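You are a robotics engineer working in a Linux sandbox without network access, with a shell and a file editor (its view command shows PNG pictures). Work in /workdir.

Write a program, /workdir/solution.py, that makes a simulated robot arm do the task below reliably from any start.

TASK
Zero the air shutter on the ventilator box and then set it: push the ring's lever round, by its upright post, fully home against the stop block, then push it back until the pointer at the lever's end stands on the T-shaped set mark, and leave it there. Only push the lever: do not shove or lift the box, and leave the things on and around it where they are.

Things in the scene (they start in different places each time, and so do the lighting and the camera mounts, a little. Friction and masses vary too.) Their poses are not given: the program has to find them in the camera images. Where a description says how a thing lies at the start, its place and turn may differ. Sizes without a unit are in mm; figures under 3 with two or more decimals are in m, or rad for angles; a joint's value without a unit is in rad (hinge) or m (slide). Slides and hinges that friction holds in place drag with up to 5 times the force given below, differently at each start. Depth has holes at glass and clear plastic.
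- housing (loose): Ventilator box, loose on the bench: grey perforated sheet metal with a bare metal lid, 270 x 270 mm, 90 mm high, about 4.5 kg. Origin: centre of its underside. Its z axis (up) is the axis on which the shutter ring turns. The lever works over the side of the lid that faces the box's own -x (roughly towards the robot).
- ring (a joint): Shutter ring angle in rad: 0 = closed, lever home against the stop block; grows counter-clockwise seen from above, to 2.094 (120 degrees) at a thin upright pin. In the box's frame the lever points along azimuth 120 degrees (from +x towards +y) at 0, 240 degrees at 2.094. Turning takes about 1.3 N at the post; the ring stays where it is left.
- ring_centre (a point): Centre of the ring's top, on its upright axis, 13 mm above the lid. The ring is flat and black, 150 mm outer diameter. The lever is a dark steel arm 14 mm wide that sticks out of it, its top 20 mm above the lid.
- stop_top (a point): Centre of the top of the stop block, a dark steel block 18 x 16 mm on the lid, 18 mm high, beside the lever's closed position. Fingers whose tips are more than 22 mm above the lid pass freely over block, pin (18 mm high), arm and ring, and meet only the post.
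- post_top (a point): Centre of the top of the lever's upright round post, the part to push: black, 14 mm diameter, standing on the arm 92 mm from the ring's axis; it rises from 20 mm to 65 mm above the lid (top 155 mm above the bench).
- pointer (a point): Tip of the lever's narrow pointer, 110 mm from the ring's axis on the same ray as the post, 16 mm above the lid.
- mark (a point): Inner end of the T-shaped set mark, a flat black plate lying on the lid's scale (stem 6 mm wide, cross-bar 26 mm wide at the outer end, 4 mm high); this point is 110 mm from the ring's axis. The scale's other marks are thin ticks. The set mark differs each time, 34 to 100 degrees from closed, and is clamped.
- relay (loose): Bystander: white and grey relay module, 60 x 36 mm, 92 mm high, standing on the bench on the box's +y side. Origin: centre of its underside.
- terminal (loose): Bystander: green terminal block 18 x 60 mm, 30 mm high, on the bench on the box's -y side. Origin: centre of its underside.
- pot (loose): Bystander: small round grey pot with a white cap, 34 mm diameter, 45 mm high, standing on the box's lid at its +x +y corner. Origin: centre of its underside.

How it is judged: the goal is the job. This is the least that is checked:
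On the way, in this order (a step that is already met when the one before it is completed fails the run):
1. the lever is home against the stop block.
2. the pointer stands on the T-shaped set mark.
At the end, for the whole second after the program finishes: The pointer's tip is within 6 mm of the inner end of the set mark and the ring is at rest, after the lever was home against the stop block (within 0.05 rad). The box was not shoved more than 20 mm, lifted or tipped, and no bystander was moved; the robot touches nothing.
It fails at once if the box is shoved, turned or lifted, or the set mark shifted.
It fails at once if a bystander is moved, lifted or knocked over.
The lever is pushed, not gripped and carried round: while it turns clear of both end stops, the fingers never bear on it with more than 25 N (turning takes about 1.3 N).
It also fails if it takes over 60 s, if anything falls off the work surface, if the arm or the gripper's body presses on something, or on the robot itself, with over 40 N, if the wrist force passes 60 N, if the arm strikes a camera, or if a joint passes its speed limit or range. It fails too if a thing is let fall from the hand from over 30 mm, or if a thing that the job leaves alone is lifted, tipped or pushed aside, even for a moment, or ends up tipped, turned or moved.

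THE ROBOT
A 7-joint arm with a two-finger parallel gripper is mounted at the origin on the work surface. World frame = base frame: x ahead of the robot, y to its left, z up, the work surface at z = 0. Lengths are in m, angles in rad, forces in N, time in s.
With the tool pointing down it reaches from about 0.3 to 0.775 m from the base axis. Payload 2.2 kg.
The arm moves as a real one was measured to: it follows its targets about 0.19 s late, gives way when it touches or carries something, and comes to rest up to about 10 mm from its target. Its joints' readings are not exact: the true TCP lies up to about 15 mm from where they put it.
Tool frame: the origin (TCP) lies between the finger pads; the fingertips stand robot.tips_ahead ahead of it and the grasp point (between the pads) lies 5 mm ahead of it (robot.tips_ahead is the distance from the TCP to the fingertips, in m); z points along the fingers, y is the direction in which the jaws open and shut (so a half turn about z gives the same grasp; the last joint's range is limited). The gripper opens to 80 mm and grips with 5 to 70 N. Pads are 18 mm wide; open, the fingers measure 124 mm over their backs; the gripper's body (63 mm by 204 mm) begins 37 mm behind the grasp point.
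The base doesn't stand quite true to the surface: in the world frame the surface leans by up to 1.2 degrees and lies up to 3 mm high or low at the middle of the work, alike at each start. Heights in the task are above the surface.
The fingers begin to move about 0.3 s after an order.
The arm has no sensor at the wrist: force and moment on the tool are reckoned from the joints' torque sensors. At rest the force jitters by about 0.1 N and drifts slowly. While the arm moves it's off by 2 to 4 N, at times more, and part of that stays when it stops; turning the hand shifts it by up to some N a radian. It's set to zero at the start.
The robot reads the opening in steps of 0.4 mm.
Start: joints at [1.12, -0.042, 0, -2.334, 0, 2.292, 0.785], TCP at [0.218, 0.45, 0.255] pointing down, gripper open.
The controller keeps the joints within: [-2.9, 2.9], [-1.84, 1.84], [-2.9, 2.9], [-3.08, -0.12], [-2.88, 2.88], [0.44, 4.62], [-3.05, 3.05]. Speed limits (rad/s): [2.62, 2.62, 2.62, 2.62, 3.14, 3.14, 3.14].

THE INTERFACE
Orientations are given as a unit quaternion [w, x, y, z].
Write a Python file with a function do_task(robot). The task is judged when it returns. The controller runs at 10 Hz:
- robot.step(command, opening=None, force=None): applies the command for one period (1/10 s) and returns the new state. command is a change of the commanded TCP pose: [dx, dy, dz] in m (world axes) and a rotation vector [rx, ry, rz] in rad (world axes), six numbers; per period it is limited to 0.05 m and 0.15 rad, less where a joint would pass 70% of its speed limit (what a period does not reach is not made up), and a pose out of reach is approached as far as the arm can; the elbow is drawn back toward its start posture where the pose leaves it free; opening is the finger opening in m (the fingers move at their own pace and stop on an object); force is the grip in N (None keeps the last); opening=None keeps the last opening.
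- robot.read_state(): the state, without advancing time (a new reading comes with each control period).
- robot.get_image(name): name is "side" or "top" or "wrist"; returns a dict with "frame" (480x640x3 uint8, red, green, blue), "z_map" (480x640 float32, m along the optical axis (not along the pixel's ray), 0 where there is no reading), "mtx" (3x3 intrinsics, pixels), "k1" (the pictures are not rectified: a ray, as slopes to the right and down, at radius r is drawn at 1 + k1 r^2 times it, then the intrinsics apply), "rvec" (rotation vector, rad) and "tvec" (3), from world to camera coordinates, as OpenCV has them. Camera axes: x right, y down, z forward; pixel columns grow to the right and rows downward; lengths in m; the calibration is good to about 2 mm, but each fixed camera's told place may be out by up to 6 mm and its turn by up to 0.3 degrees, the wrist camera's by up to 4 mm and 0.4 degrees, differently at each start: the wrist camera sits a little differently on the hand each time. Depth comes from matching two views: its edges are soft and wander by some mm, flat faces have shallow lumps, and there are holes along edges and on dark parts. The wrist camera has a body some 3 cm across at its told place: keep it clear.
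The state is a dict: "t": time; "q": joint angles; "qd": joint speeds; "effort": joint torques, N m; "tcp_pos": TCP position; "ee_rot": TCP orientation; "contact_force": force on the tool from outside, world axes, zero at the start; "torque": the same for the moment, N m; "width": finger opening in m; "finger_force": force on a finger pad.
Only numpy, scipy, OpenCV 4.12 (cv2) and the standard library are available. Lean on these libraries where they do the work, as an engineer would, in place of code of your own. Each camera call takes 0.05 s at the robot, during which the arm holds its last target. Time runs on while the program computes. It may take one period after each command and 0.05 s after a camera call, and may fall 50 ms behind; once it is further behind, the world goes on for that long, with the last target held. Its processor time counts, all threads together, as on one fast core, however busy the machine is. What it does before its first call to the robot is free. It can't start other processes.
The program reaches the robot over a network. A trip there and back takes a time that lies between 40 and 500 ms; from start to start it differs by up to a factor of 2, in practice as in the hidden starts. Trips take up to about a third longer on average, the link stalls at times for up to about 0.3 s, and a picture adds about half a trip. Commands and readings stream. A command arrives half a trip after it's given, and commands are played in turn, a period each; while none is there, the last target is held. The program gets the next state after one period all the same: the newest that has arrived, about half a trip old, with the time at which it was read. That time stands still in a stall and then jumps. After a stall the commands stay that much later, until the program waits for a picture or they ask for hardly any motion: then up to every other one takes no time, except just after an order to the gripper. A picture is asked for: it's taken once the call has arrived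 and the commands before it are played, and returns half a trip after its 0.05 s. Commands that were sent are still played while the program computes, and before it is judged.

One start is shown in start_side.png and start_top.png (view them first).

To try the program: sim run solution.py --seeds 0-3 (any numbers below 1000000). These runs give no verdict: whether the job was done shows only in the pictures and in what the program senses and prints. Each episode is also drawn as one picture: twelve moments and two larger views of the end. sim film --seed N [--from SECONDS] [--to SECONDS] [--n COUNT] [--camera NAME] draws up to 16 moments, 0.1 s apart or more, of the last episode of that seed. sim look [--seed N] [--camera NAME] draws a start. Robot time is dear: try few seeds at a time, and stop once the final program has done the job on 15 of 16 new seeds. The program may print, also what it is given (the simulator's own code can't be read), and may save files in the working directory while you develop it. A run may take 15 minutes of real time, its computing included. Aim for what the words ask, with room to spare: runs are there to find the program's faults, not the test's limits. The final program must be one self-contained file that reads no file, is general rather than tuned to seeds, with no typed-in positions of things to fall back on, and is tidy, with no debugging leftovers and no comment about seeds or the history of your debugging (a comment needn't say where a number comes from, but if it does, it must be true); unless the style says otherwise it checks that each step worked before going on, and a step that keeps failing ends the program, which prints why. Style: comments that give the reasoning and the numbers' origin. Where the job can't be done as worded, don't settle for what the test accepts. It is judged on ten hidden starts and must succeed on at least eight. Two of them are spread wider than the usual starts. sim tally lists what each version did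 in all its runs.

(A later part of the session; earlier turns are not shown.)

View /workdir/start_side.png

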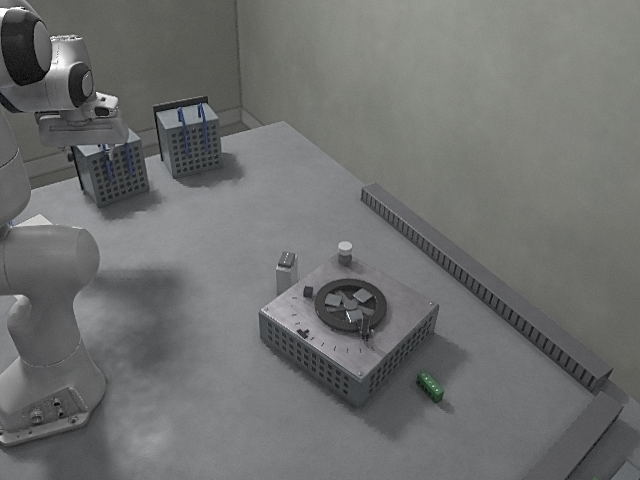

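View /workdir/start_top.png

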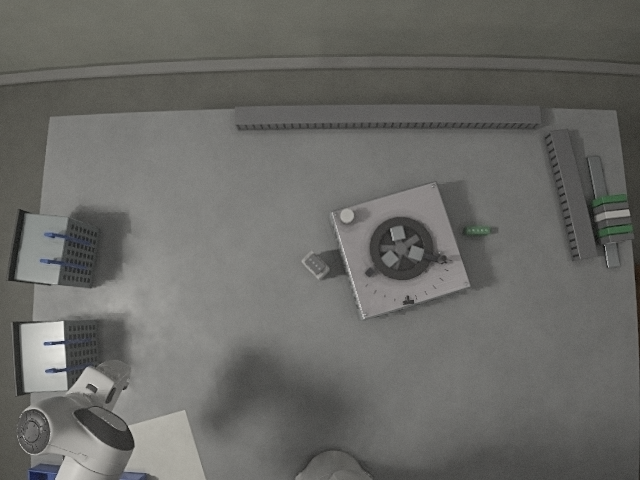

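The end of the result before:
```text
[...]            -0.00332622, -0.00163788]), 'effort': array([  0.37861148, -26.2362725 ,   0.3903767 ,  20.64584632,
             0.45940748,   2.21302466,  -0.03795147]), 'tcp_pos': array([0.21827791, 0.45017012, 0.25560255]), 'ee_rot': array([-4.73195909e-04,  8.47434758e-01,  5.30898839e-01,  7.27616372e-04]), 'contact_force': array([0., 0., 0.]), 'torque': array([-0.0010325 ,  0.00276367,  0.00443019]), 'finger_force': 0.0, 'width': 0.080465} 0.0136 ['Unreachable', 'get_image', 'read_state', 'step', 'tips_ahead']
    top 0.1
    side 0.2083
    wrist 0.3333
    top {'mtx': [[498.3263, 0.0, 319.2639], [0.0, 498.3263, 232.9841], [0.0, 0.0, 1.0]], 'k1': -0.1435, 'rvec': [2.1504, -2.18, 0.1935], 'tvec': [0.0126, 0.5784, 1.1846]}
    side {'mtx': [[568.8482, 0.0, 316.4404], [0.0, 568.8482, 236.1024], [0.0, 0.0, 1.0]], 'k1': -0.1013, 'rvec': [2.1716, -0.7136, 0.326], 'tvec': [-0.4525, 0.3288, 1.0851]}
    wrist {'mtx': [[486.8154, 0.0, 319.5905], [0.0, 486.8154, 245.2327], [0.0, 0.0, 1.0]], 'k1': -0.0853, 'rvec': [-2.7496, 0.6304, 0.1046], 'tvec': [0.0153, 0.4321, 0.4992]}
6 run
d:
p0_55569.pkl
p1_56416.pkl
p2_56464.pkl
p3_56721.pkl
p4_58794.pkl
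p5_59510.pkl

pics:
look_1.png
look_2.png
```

```bash
cd /workdir; cat > v.py <<'E'
import numpy as np, cv2, pickle, glob
from scipy.spatial.transform import Rotation as R
def cloud(im):
    K=im['mtx'];z=im['z_map'];v,u=np.mgrid[:480,:640]
    n=cv2.undistortPoints(np.stack([u,v],-1).reshape(-1,1,2).astype(np.float32),K,np.array([im['k1'],0,0,0])).reshape(480,640,2)
    P=np.dstack([n*z[...,None],z]);Rm=cv2.Rodrigues(np.array(im['rvec'],float))[0]
    W=(P-np.ravel(im['tvec']))@Rm;W[z==0]=np.nan;return W
if __name__=='__main__':
  rows=[];r2=[]
  for f in sorted(glob.glob('d/p*.pkl')):
    D=pickle.load(open(f,'rb'));W=cloud(D['top'])
    h=cv2.applyColorMap(np.nan_to_num(np.clip((W[...,2]+.02)/.2,0,1)*255).astype(np.uint8),cv2.COLORMAP_JET);h[np.isnan(W[...,2])]=0
    rows.append(np.hstack([D['top']['frame'][100:380,160:560,::-1],h[100:380,160:560]]))
    for n in('top','side','wrist'):
      im=D[n];Rm=cv2.Rodrigues(np.array(im['rvec'],float))[0];C=-Rm.T@np.ravel(im['tvec'])
      if n=='wrist':
        T=R.from_quat(D['s']['ee_rot'],scalar_first=True).as_matrix();print('cam in tool',T.T@(C-D['s']['tcp_pos']),(T.T@Rm.T).round(3))
      else: print(n,C)
  cv2.imwrite('z.png',np.hstack([np.vstack(rows[:3]),np.vstack(rows[3:])]))
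E
python3 v.py
```

View /workdir/z.png

```text
top [0.39651625 0.03980483 1.26217626]
side [ 0.01850613 -0.77101093  0.93849052]
cam in tool [ 0.06948944 -0.01556836 -0.07815237] [[ 0.001 -0.946 -0.323]
 [ 1.     0.001 -0.   ]
 [ 0.    -0.323  0.946]]
top [0.42095145 0.04008353 1.26848508]
side [-0.00146126 -0.76175449  0.92450905]
cam in tool [ 0.06948456 -0.01556933 -0.07814669] [[ 0.001 -0.946 -0.323]
 [ 1.     0.001 -0.   ]
 [ 0.    -0.323  0.946]]
top [0.40792593 0.05686046 1.26719901]
side [ 0.01469671 -0.7666581   0.96015235]
cam in tool [ 0.06947776 -0.01556452 -0.07815574] [[ 0.001 -0.946 -0.323]
 [ 1.     0.001 -0.   ]
 [ 0.    -0.323  0.946]]
top [0.41410212 0.028826   1.24139309]
side [ 0.01899392 -0.78561709  0.92435488]
cam in tool [ 0.0694886  -0.01556604 -0.07814023] [[ 0.001 -0.946 -0.323]
 [ 1.     0.001 -0.   ]
 [ 0.    -0.323  0.946]]
top [0.39755889 0.02677024 1.26582292]
side [ 0.03408271 -0.79786597  0.95361719]
cam in tool [ 0.06948947 -0.01556394 -0.07814731] [[ 0.001 -0.946 -0.323]
 [ 1.     0.001 -0.   ]
 [ 0.    -0.323  0.946]]
top [0.40650402 0.0514725  1.25304776]
side [ 0.00151047 -0.7742162   0.94393404]
cam in tool [ 0.06948375 -0.01556906 -0.07815596] [[ 0.001 -0.946 -0.323]
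 [ 1.     0.001 -0.   ]
 [ 0.    -0.323  0.946]]
```

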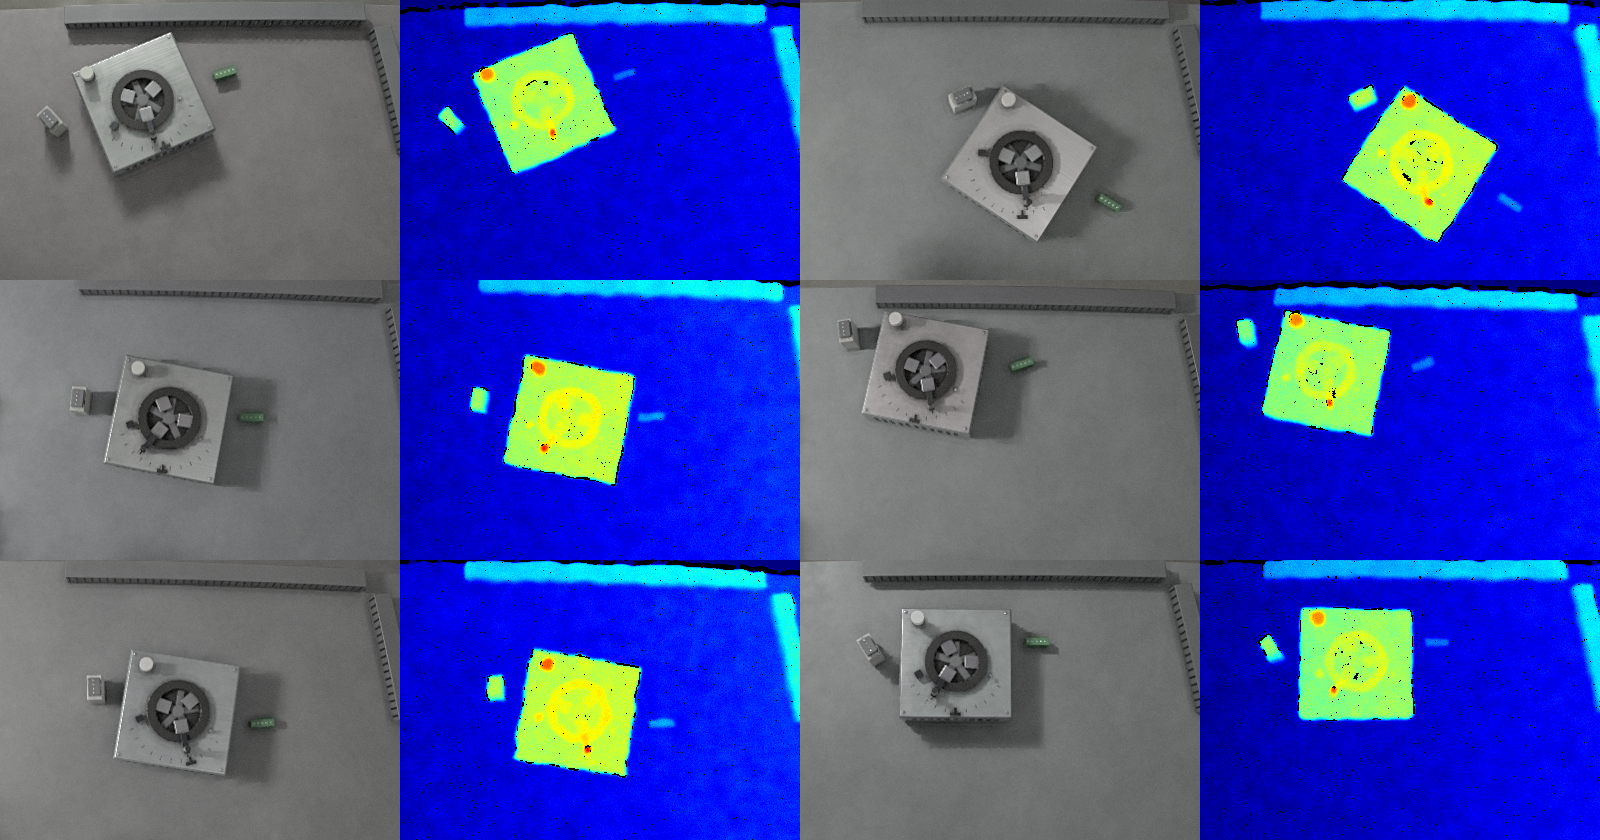

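```bash
cd /workdir; cat > base.py <<'E'
import numpy as np, cv2, pickle, time
from scipy.spatial.transform import Rotation as R
from v import cloud
def find_box(im):
    W=cloud(im);z=W[...,2]
    ok=(z>0.07)&(z<0.18)&(np.hypot(W[...,0],W[...,1])>.25)&(np.abs(W[...,1])<.55)
    n,lab,st,_=cv2.connectedComponentsWithStats(cv2.morphologyEx(cv2.morphologyEx(ok.astype(np.uint8),cv2.MORPH_CLOSE,np.ones((3,3))),cv2.MORPH_OPEN,np.ones((5,5))))
    k=1+np.argmax(st[1:,4]);P=W[(lab==k)&ok]
    zl=np.median(P[:,2]);(c,wh,a)=cv2.minAreaRect((P[P[:,2]>zl-.01,:2]*1000).astype(np.float32))
    c=np.array(c)/1000;a=np.radians((a+45)%90-45)
    Q=P[P[:,2]>zl+.035];r=np.hypot(*(Q[:,:2]-c).T);p=Q[(r>.075)&(r<.11),:2].mean(0)-c
    return c,zl,a,np.arctan2(p[1],p[0])%(2*np.pi),wh
if __name__=='__main__':
    import glob
    for f in sorted(glob.glob('d/p*.pkl')):
        c,zl,a,th,wh=find_box(pickle.load(open(f,'rb'))['top']);print(c.round(3),round(zl,4),np.degrees([a,th-a]).round(1)-[0,120],np.round(wh))
E
python3 base.py
cat v.py | sed '/^if __name__/,$d' > probe2.py; sed '/^if __name__/,$d;/^from v/d' base.py >> probe2.py; cat >> probe2.py <<'E'
def down(yaw,tilt=0): return R.from_euler('z',yaw)*R.from_euler('y',-tilt)*R.from_euler('x',np.pi)
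CAM=np.array([0.0695,-0.0156,-0.0781])
def do_task(robot):
    s=robot.read_state();D={'top':robot.get_image('top'),'side':robot.get_image('side'),'w':[],'log':[]}
    c,zl,a,th,wh=find_box(D['top']);D['box']=c,zl,a,th
    cp=s['tcp_pos'].copy();cr=R.from_quat(s['ee_rot'],scalar_first=True)
    def step(p,r,op=None):
        nonlocal cp,cr,s
        s=robot.step(np.r_[p-cp,(r*cr.inv()).as_rotvec()],opening=op);cp=p.copy();cr=r;D['log'].append((cp,cr.as_quat(),s))
    def move(p,r,v=.3,op=None,hold=8):
        p0,r0=cp.copy(),cr;w=(r*r0.inv()).as_rotvec()
        n=int(max(np.linalg.norm(p-p0)/v,np.linalg.norm(w)/1.0,.3)*15)+1
        for i in range(1,n+1):
            u=i/n;u=u*u*(3-2*u);step(p0+(p-p0)*u,R.from_rotvec(w*u)*r0,op)
        for i in range(hold): step(p,r)
        print(round(s['t'],2),'err',((s['tcp_pos']-p)*1000).round(1),np.degrees((R.from_quat(s['ee_rot'],scalar_first=True)*r.inv()).as_rotvec()).round(2),s['contact_force'].round(1))
    def pic(): D['w'].append((robot.get_image('wrist'),s))
    e=lambda t:np.array([np.cos(t),np.sin(t),0]);C=np.r_[c,zl];Z=np.array([0,0,1.])
    r=down(a,np.radians(19));move(C-.07*e(a)+.27*Z-r.apply(CAM),r);pic()
    r=down(a);move(C+.0*e(a)+.25*Z-r.apply(CAM),r);pic()
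    r=down(th-np.pi);p=C+.092*e(th)+.105*Z;move(p,r,op=.05);pic()
    for k in range(3):
        move(cp+(p-s['tcp_pos']),r,hold=5);print('  true',((s['tcp_pos']-p)*1000).round(1))
    pic()
    move(cp-.045*Z,r,v=.08);pic()
    pickle.dump(D,open('/workdir/d/q_%03d_%03d.pkl'%(c[0]*1000,c[1]*1000),'wb'))
E
sim run probe2.py --seeds 0-1; ls d pics
```

```text
[0.659 0.055] 0.0864 [21.8 51.6] [268. 266.]
[0.551 0.004] 0.0926 [-9.9 31.4] [269. 264.]
[ 0.543 -0.041] 0.0944 [-8.2 78.7] [265. 266.]
[ 0.512 -0.139] 0.0904 [-33.6  98.4] [268. 272.]
[0.685 0.105] 0.0853 [-11.   79.1] [269. 268.]
[0.649 0.013] 0.0849 [-0.8 24.8] [268. 267.]
seed 0: ran (13.89 s)
  peaks (forces smoothed over 0.04 s; joint_speed as a share of its limit): {'wrist_N': 1.17, 'joint_speed': 0.32}
  printed:
    3.94 err [-4.6  0.4  1.3] [-0.47  0.65  0.51] [ 2.9 -7.6  1.2]
    5.38 err [-0.7  0.1 -1.8] [-0.98 -0.86 -0.14] [ 3.8 -8.8 -0.1]
    7.41 err [-0.4  0.   3.3] [-0.58  0.88 -0.11] [ 4.5 -3.1 -0.5]
    8.55 err [-0.5 -0.   4.1] [-0.58  0.86 -0.11] [ 3.9 -3.9  1. ]
      true [-0.  -0.1  0.8]
    9.55 err [-0.4 -0.1  4.3] [-0.6   0.86 -0.11] [ 3.8 -4.3  1. ]
      true [ 0.1 -0.1  0.2]
    10.55 err [-0.3 -0.2  4.4] [-0.6   0.86 -0.11] [ 4.  -4.7  1.3]
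      true [ 0.1 -0.1  0.1]
    12.43 err [-1.2  0.3  2.8] [-0.54  0.88 -0.08] [ 5.6 -3.8 -0.5]
seed 1: ran (13.1 s)
  peaks (forces smoothed over 0.04 s; joint_speed as a share of its limit): {'wrist_N': 1.5, 'joint_speed': 0.38}
  printed:
    3.91 err [-5.6  0.3  1.5] [-0.25  0.63  0.1 ] [-3.7  1.1 -1.6]
    5.33 err [-0.8  0.6 -1.2] [ 0.68 -1.1   0.67] [-2.8  1.6  1.2]
    6.74 err [-0.4  0.2 -1.6] [0.49 0.9  0.58] [-2.9  0.7  0.6]
    7.86 err [-0.6  0.3 -2.8] [0.5  0.87 0.58] [-3.   0.3  0.8]
      true [-0.3  0.1 -1.2]
    8.86 err [-0.6  0.3 -2.9] [0.51 0.77 0.58] [-3.8  0.1  0.8]
      true [ 0.   0.  -0.1]
    9.86 err [-0.6  0.3 -3. ] [0.52 0.77 0.58] [-3.9  0.2  0.8]
      true [ 0.  0. -0.]
    11.67 err [-1.6  0.   2.6] [0.42 0.79 0.55] [-2.8 -0.7 -0.2]
seed 0 drawn, picture: /workdir/pics/film_8_0.png
seed 1 drawn, picture: /workdir/pics/film_8_1.png
2 run
d:
p0_55569.pkl
p1_56416.pkl
p2_56464.pkl
p3_56721.pkl
p4_58794.pkl
p5_59510.pkl
q_511_-139.pkl
q_658_055.pkl

pics:
film_8_0.png
film_8_1.png
look_1.png
look_2.png
```

```bash
cd /workdir; cat > show.py <<'E'
import pickle,sys,cv2,numpy as np
from v import cloud
D=pickle.load(open(sys.argv[1],'rb'));zl=D['box'][1];o=[]
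for i in (0,1,3,4):
    im,s=D['w'][i];W=cloud(im)
    h=cv2.applyColorMap(np.nan_to_num(np.clip((W[...,2]-zl+.02)/.1,0,1)*255).astype(np.uint8),cv2.COLORMAP_JET);h[np.isnan(W[...,2])]=0
    o.append(np.hstack([im['frame'][...,::-1],h]))
cv2.imwrite(sys.argv[2],np.vstack(o))
E
python3 show.py d/q_511_-139.pkl z.png; python3 show.py d/q_658_055.pkl z2.png
```

View /workdir/z.png

View /workdir/z2.png

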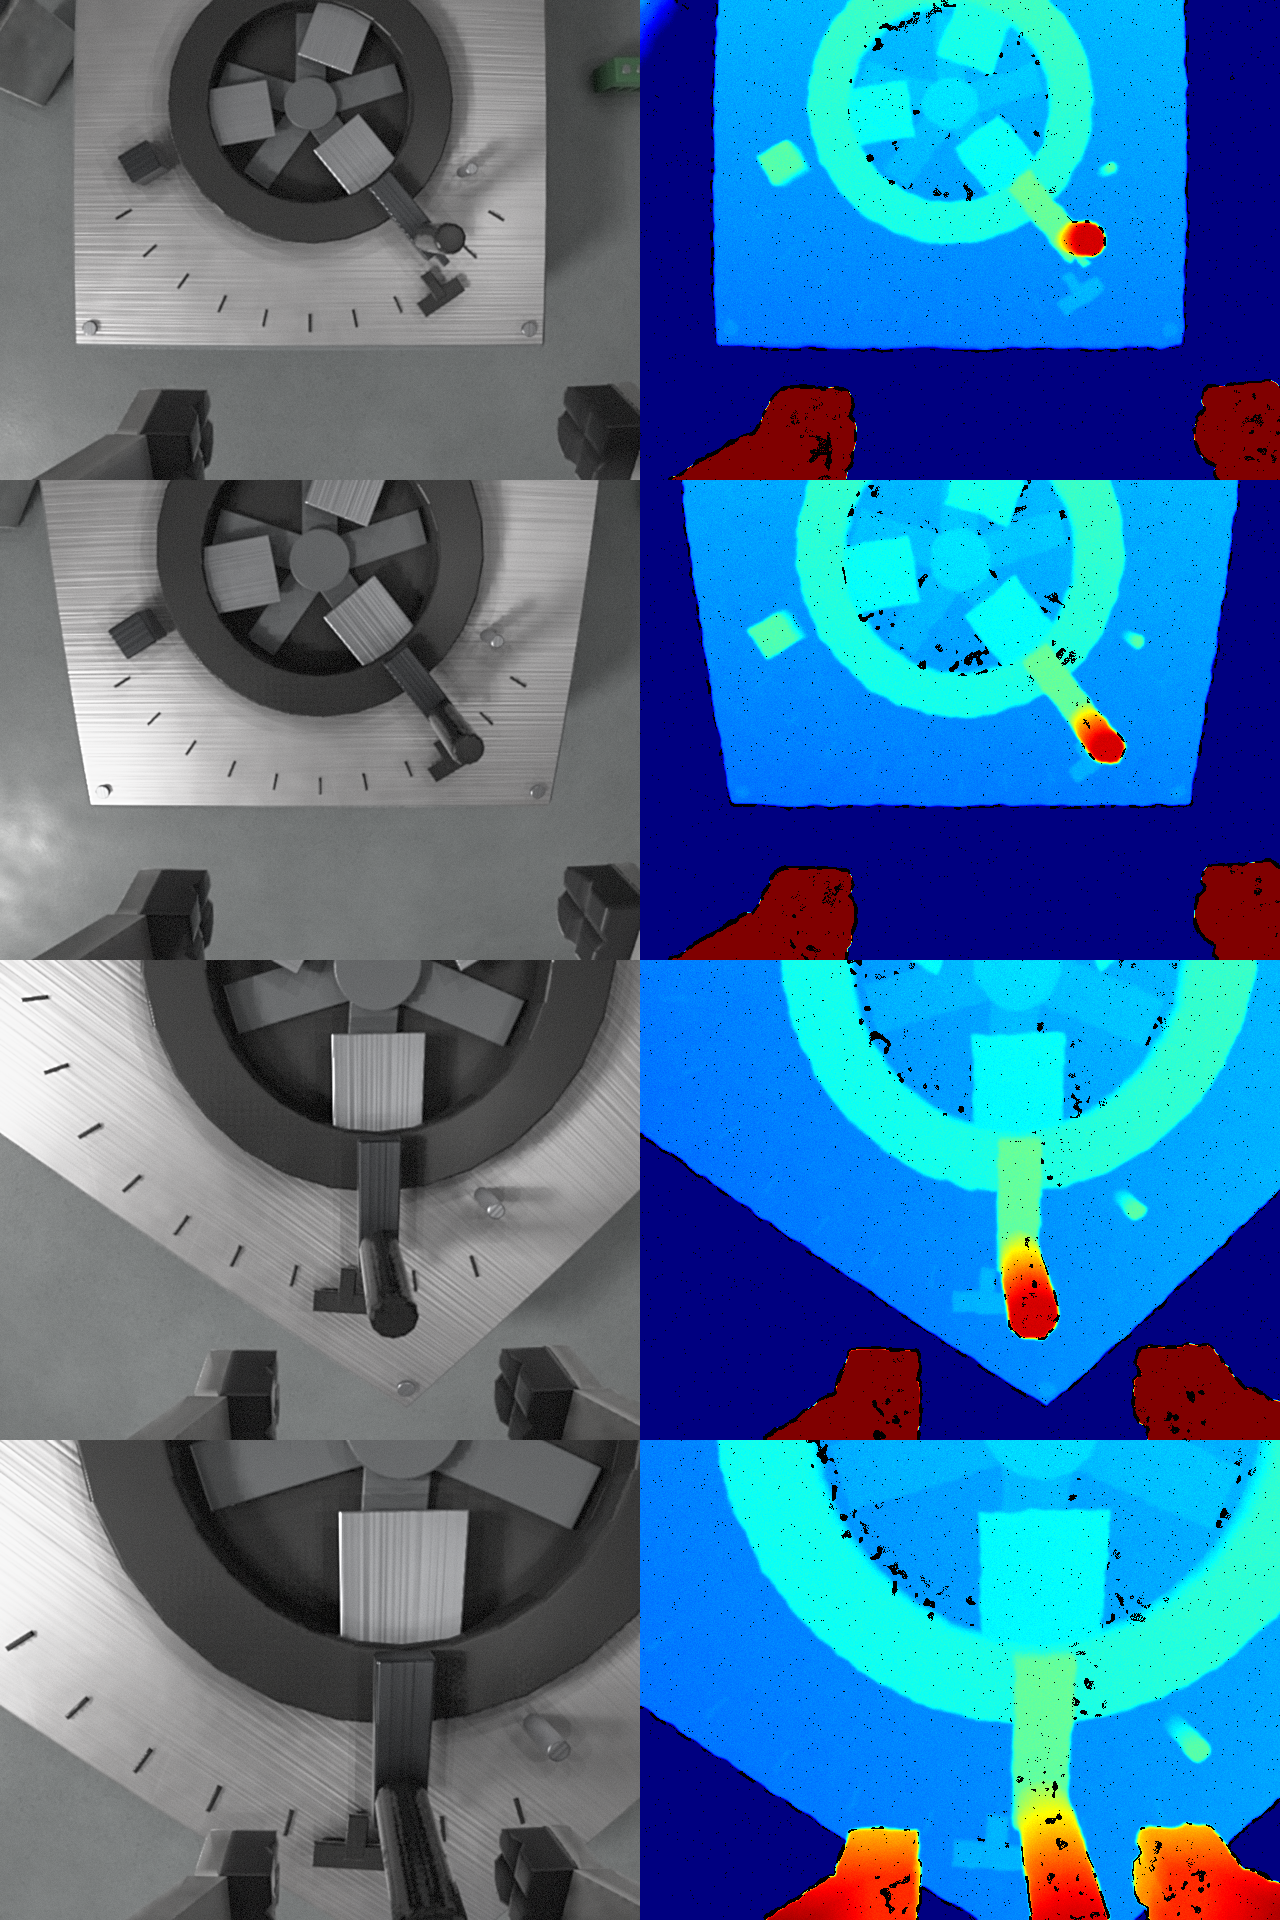

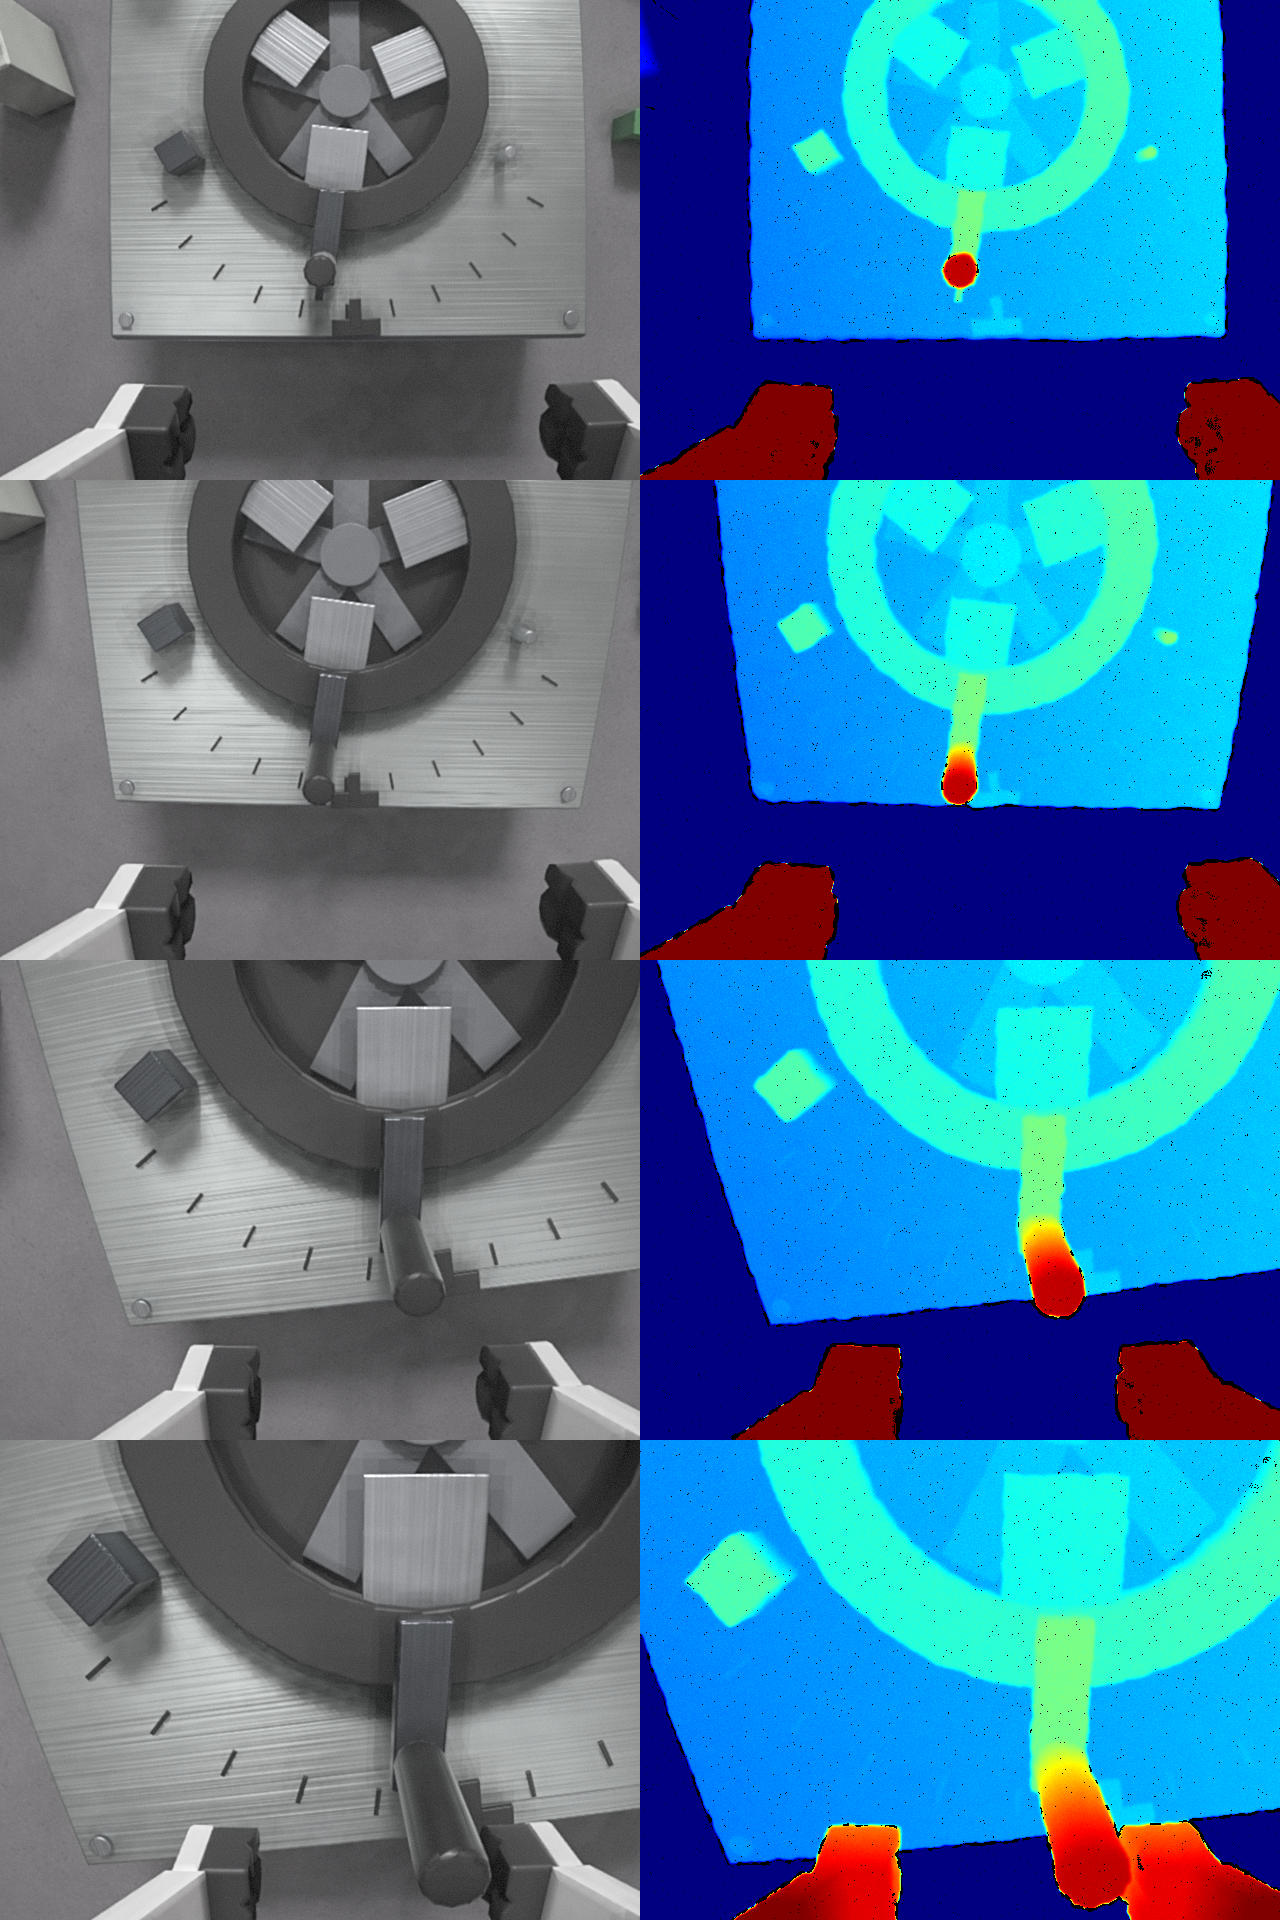

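```bash
cd /workdir; cat > ortho.py <<'E'
import pickle,sys,cv2,numpy as np
from v import cloud
from scipy.spatial.transform import Rotation as R
from scipy.optimize import least_squares
rows=[]
for f in ('d/q_511_-139.pkl','d/q_658_055.pkl'):
  D=pickle.load(open(f,'rb'));c,zl,a,th=D['box'];o=[]
  for i in (0,1,3,4):
    im,s=D['w'][i];W=cloud(im).reshape(-1,3);W=W[~np.isnan(W[:,0])]
    Q=(W-np.r_[c,zl])@R.from_euler('z',a).as_matrix()
    m=(np.hypot(Q[:,0],Q[:,1])>.085)&(np.abs(Q[:,:2]).max(1)<.125)&(np.abs(Q[:,2])<.02)
    A=np.c_[Q[:,:2],np.ones(len(Q))];k=m
    for t in(.006,.003,.0015,.0015):
        p=np.linalg.lstsq(A[k],Q[k,2],rcond=None)[0];k=m&(np.abs(Q[:,2]-A@p)<t)
    h=Q[:,2]-A@p;r=np.hypot(Q[:,0],Q[:,1])
    print(i,'plane',np.degrees(p[:2]).round(2),round(p[2]*1e3,1),'sd',(h[k].std()*1e3).round(2),'ring h',np.median(h[(r>.06)&(r<.068)]).round(4),'post',np.percentile(h[(r<.11)&(h>.05)&(h<.07)],90).round(4))
    G=np.full((500,600),-1.);ij=np.round(np.c_[(.1-Q[:,0])*2000,(.15-Q[:,1])*2000]).astype(int);ok=(ij>=0).all(1)&(ij<[500,600]).all(1)
    np.maximum.at(G,tuple(ij[ok].T),h[ok])
    g=cv2.applyColorMap((np.clip((G+.003)/.028,0,1)*255).astype(np.uint8),cv2.COLORMAP_JET);g[G==-1]=0
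    if i!=1:o.append(g)
    T=R.from_quat(s['ee_rot'],scalar_first=True);F=T.inv().apply(W-s['tcp_pos'])*1000
    if i in(0,3):
      for sg in(-1,1):
        for z0,z1 in((-15,-8),(-8,0),(0,8),(8,20)):
          k=(F[:,2]>z0)&(F[:,2]<z1)&(sg*F[:,1]>10)&(np.abs(F[:,0])<25)&(np.abs(F[:,1])<70)
          if k.sum()>20:print('   w',round(s['width']*1e3,1),sg,z0,z1,k.sum(),'x',np.percentile(F[k,0],[2,50,90]).round(1),'y',np.percentile(F[k,1],[2,98]).round(1),'z',np.percentile(F[k,2],98).round(1))
  rows.append(np.hstack(o))
cv2.imwrite('z.png',np.vstack(rows))
E
python3 ortho.py
python3 -c "
import pickle,numpy as np
D=pickle.load(open('/workdir/d/q_658_055.pkl','rb'))
for cp,q,s in D['log'][::2]: print(round(s['t'],2),(cp*1e3).round(1),((s['tcp_pos']-cp)*1e3).round(1),s['contact_force'].round(1))
"
```

View /workdir/z.png

```text
0 plane [ 1.63 -0.18] 9.0 sd 0.63 ring h 0.013 post 0.0654
   w 80.5 -1 -15 -8 1982 x [0.4 7.4 8.6] y [-61.2 -49.2] z -8.1
   w 80.5 -1 -8 0 4014 x [-4.   5.5  7.9] y [-55.1 -39.8] z -0.3
   w 80.5 -1 0 8 2238 x [-7.7  7.2  7.9] y [-55.  -39.7] z 7.8
   w 80.5 -1 8 20 430 x [-17.    1.3   6.8] y [-62.3 -39.7] z 18.5
   w 80.5 1 -8 0 3362 x [-6.7  1.5  7.2] y [39.3 48.3] z -0.2
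   w 80.5 1 0 8 2646 x [-9.2  5.7  7.7] y [39.2 51.8] z 7.8
   w 80.5 1 8 20 739 x [-16.3  -0.6   6.7] y [39.1 55.6] z 18.6
1 plane [ 1.76 -0.37] 8.6 sd 0.63 ring h 0.0131 post 0.0652
3 plane [ 1.58 -0.7 ] 8.2 sd 0.59 ring h 0.0131 post 0.0653
   w 50.0 -1 -15 -8 1819 x [1.  7.5 8.4] y [-44.9 -33.7] z -8.1
   w 50.0 -1 -8 0 3759 x [-3.3  6.1  7.8] y [-39.6 -24.7] z -0.3
   w 50.0 -1 0 8 1805 x [-6.7  7.2  7.8] y [-40.3 -24.8] z 7.7
   w 50.0 -1 8 20 348 x [-20.4   2.4   6.8] y [-52.  -24.9] z 19.3
   w 50.0 1 -15 -8 2108 x [-0.3  6.3  8.4] y [33.4 41.4] z -8.1
   w 50.0 1 -8 0 4475 x [-5.3  4.3  7.7] y [24.5 38.9] z -0.3
   w 50.0 1 0 8 2652 x [-8.6  6.9  7.8] y [24.3 38.7] z 7.8
   w 50.0 1 8 20 649 x [-15.9   1.8   6.9] y [24.3 48.3] z 18.9
4 plane [ 1.58 -0.68] 8.0 sd 0.56 ring h 0.0131 post 0.0647
0 plane [ 0.41 -1.88] 9.8 sd 0.63 ring h 0.0124 post 0.0655
   w 80.5 -1 -15 -8 2261 x [0.3 7.4 9. ] y [-64.1 -53.3] z -8.1
   w 80.5 -1 -8 0 4600 x [-4.7  4.7  8. ] y [-58.8 -44.2] z -0.3
   w 80.5 -1 0 8 2311 x [-7.9  7.3  8. ] y [-58.6 -43.9] z 7.8
   w 80.5 -1 8 20 590 x [-13.7   3.4   7.3] y [-64.9 -44. ] z 18.7
   w 80.5 1 -15 -8 174 x [-2.6  0.2  4.3] y [43.9 46.6] z -8.0
   w 80.5 1 -8 0 4663 x [-6.1  3.1  8.1] y [35.3 46.6] z -0.2
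   w 80.5 1 0 8 2666 x [-8.4  7.3  8.3] y [35.3 48.7] z 7.8
   w 80.5 1 8 20 846 x [-16.2   1.6   7.7] y [35.2 55.3] z 18.5
1 plane [ 0.46 -1.9 ] 9.8 sd 0.63 ring h 0.0124 post 0.0654
3 plane [ 0.53 -1.81] 10.0 sd 0.6 ring h 0.0128 post 0.0653
   w 50.0 -1 -15 -8 2028 x [1.  8.  9.1] y [-49.8 -38.3] z -8.1
   w 50.0 -1 -8 0 4305 x [-3.8  5.3  8.2] y [-44.5 -29.2] z -0.4
   w 50.0 -1 0 8 1904 x [-5.4  7.6  8.2] y [-45.9 -29.2] z 7.8
   w 50.0 -1 8 20 470 x [-17.3   4.    7.6] y [-62.8 -29.1] z 18.8
   w 50.0 1 -15 -8 2347 x [-0.1  7.4  9.2] y [29.7 39.6] z -8.1
   w 50.0 1 -8 0 4989 x [-5.   4.4  8.4] y [20.1 35.6] z -0.3
   w 50.0 1 0 8 2487 x [-8.   7.6  8.4] y [20.2 35.2] z 7.8
   w 50.0 1 8 20 677 x [-16.4   3.    7.6] y [20.3 51.1] z 18.6
4 plane [ 0.54 -1.79] 9.9 sd 0.57 ring h 0.0129 post 0.0663
0.31 [219.5 448.6 255.6] [-1.2  1.6 -0. ] [-0.1  0.1 -0.1]
0.51 [228.6 436.7 255.7] [-9.1 12.9 -0.1] [-0.7  0.7  0.6]
0.71 [245.4 414.6 255.9] [-17.7  28.1  -1.5] [-2.1  1.4 -1.1]
0.91 [268.7 384.1 256.2] [-23.3  39.6  -2.6] [-0.1  2.9  0.5]
1.11 [297.1 347.  256.6] [-26.8  47.4  -2.8] [-0.8  1.9 -0.9]
1.31 [329.2 305.  257. ] [-29.6  52.2  -2.6] [-1.2  2.3  0.4]
1.51 [363.7 259.9 257.4] [-31.7  54.5  -2.2] [-1.4  0.8 -0.5]
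1.71 [399.2 213.4 257.9] [-33.3  54.6  -1.7] [-1.8  0.1 -0.2]
1.91 [434.3 167.4 258.3] [-34.1  53.   -0.9] [-1.7 -0.   0.4]
2.11 [467.8 123.6 258.7] [-36.3  48.    1.8] [-1.2 -0.4  0.8]
2.31 [498.2  83.8 259.1] [-40.3  41.9   3. ] [-3.3 -0.3 -1. ]
2.51 [524.2  49.8 259.4] [-38.7  36.7   4.3] [-4.1  0.8 -1.2]
2.71 [544.4  23.3 259.7] [-33.2  29.7   4.7] [-3.6  1.1 -0.6]
2.91 [557.6   6.1 259.8] [-25.2  20.5   4.3] [-4.1  0.  -1.2]
3.11 [ 5.623e+02 -1.000e-01  2.599e+02] [-14.8   7.2   3.5] [-3.7 -0.4 -1.8]
3.31 [ 5.623e+02 -1.000e-01  2.599e+02] [-7.3 -0.6  2.3] [-4.7 -0.2 -0.7]
3.51 [ 5.623e+02 -1.000e-01  2.599e+02] [-5.7  0.1  1.6] [-4.   0.7 -0.9]
3.71 [ 5.623e+02 -1.000e-01  2.599e+02] [-5.7  0.6  1.5] [-3.2  0.7 -1.6]
3.91 [ 5.623e+02 -1.000e-01  2.599e+02] [-5.6  0.3  1.5] [-3.7  1.1 -1.6]
4.22 [575.6   5.3 259.3] [-18.4  -5.    2.3] [-4.3  0.2 -2.2]
4.42 [596.2  13.5 258.4] [-34.7  -7.7   3.7] [-5.  -3.2 -1.3]
4.62 [600.1  15.1 258.3] [-21.8   0.1   9.5] [-2.7 -1.   0.3]
4.83 [600.1  15.1 258.3] [-5.1  4.   4.2] [-2.5  0.5  1.2]
5.03 [600.1  15.1 258.3] [-1.6  1.7 -1.9] [-2.4 -0.1  0.3]
5.22 [600.1  15.1 258.3] [-1.1  0.5 -1.4] [-2.4  1.3  1.3]
5.54 [596.9  17.1 251.3] [ 2.5 -1.1  5.6] [-2.8  0.8  1.3]
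5.74 [580.2  27.4 214.9] [17.6 -9.9 39.1] [-2.  -1.   2.8]
5.94 [569.4  34.1 191.4] [15.7 -8.3 35.4] [-2.4 -1.2  1.1]
6.14 [569.4  34.1 191.4] [ 1.8 -0.5  3.3] [-4.1  0.2 -1.4]
6.34 [569.4  34.1 191.4] [-0.6  1.1 -1.3] [-4.3  0.4  0.1]
6.54 [569.4  34.1 191.4] [-0.4  0.5 -1.4] [-3.1  0.5  0.2]
6.74 [569.4  34.1 191.4] [-0.4  0.2 -1.6] [-2.9  0.7  0.6]
7.06 [569.5  34.  191.9] [-0.5  0.3 -2.3] [-2.2  0.7  0.6]
7.26 [569.7  33.9 192.8] [-0.7  0.5 -3.3] [-2.7  0.5  0.5]
7.46 [569.7  33.9 192.9] [-0.7  0.3 -3.2] [-3.5  0.4  0.5]
7.66 [569.7  33.9 192.9] [-0.6  0.3 -2.9] [-3.3  0.3  0.5]
7.86 [569.7  33.9 192.9] [-0.6  0.3 -2.8] [-3.   0.3  0.8]
8.06 [569.8  33.9 193.4] [-0.7  0.3 -3.3] [-2.8  0.1  1. ]
8.26 [569.9  33.8 194.1] [-0.8  0.4 -3.7] [-3.1  0.3  0.8]
8.46 [570.   33.8 194.2] [-0.7  0.3 -3.3] [-3.6  0.   0.4]
8.66 [570.   33.8 194.2] [-0.6  0.3 -2.9] [-3.8  0.1  0.6]
8.86 [570.   33.8 194.2] [-0.6  0.3 -2.9] [-3.8  0.1  0.8]
9.06 [570.   33.8 194.2] [-0.6  0.3 -3. ] [-3.9  0.1  0.6]
9.26 [570.   33.8 194.3] [-0.6  0.3 -3.1] [-3.9  0.1  0.7]
9.46 [570.   33.8 194.3] [-0.6  0.3 -3. ] [-3.8  0.1  0.5]
9.66 [570.   33.8 194.3] [-0.6  0.3 -3. ] [-3.8  0.2  0.8]
9.86 [570.   33.8 194.3] [-0.6  0.3 -3. ] [-3.9  0.2  0.8]
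10.17 [570.   33.8 188.6] [-0.6  0.3  2.7] [-3.8  0.1  1. ]
10.37 [570.   33.8 175.6] [-0.6  0.3 15.6] [-3.3 -0.1  1.2]
10.57 [570.   33.8 161. ] [-1.   0.2 22.7] [-3.4  0.2  0.5]
10.76 [570.   33.8 150.9] [-1.6  0.  18.1] [-2.9 -0.7  0.2]
10.97 [570.   33.8 149.3] [-1.6 -0.   6.5] [-3.1  0.7  0.6]
11.17 [570.   33.8 149.3] [-1.7  0.   2.6] [-2.7 -0.  -0.2]
11.37 [570.   33.8 149.3] [-1.6  0.   2.7] [-2.8 -0.5 -0.2]
11.57 [570.   33.8 149.3] [-1.6  0.   2.6] [-2.8 -0.6 -0.2]
```

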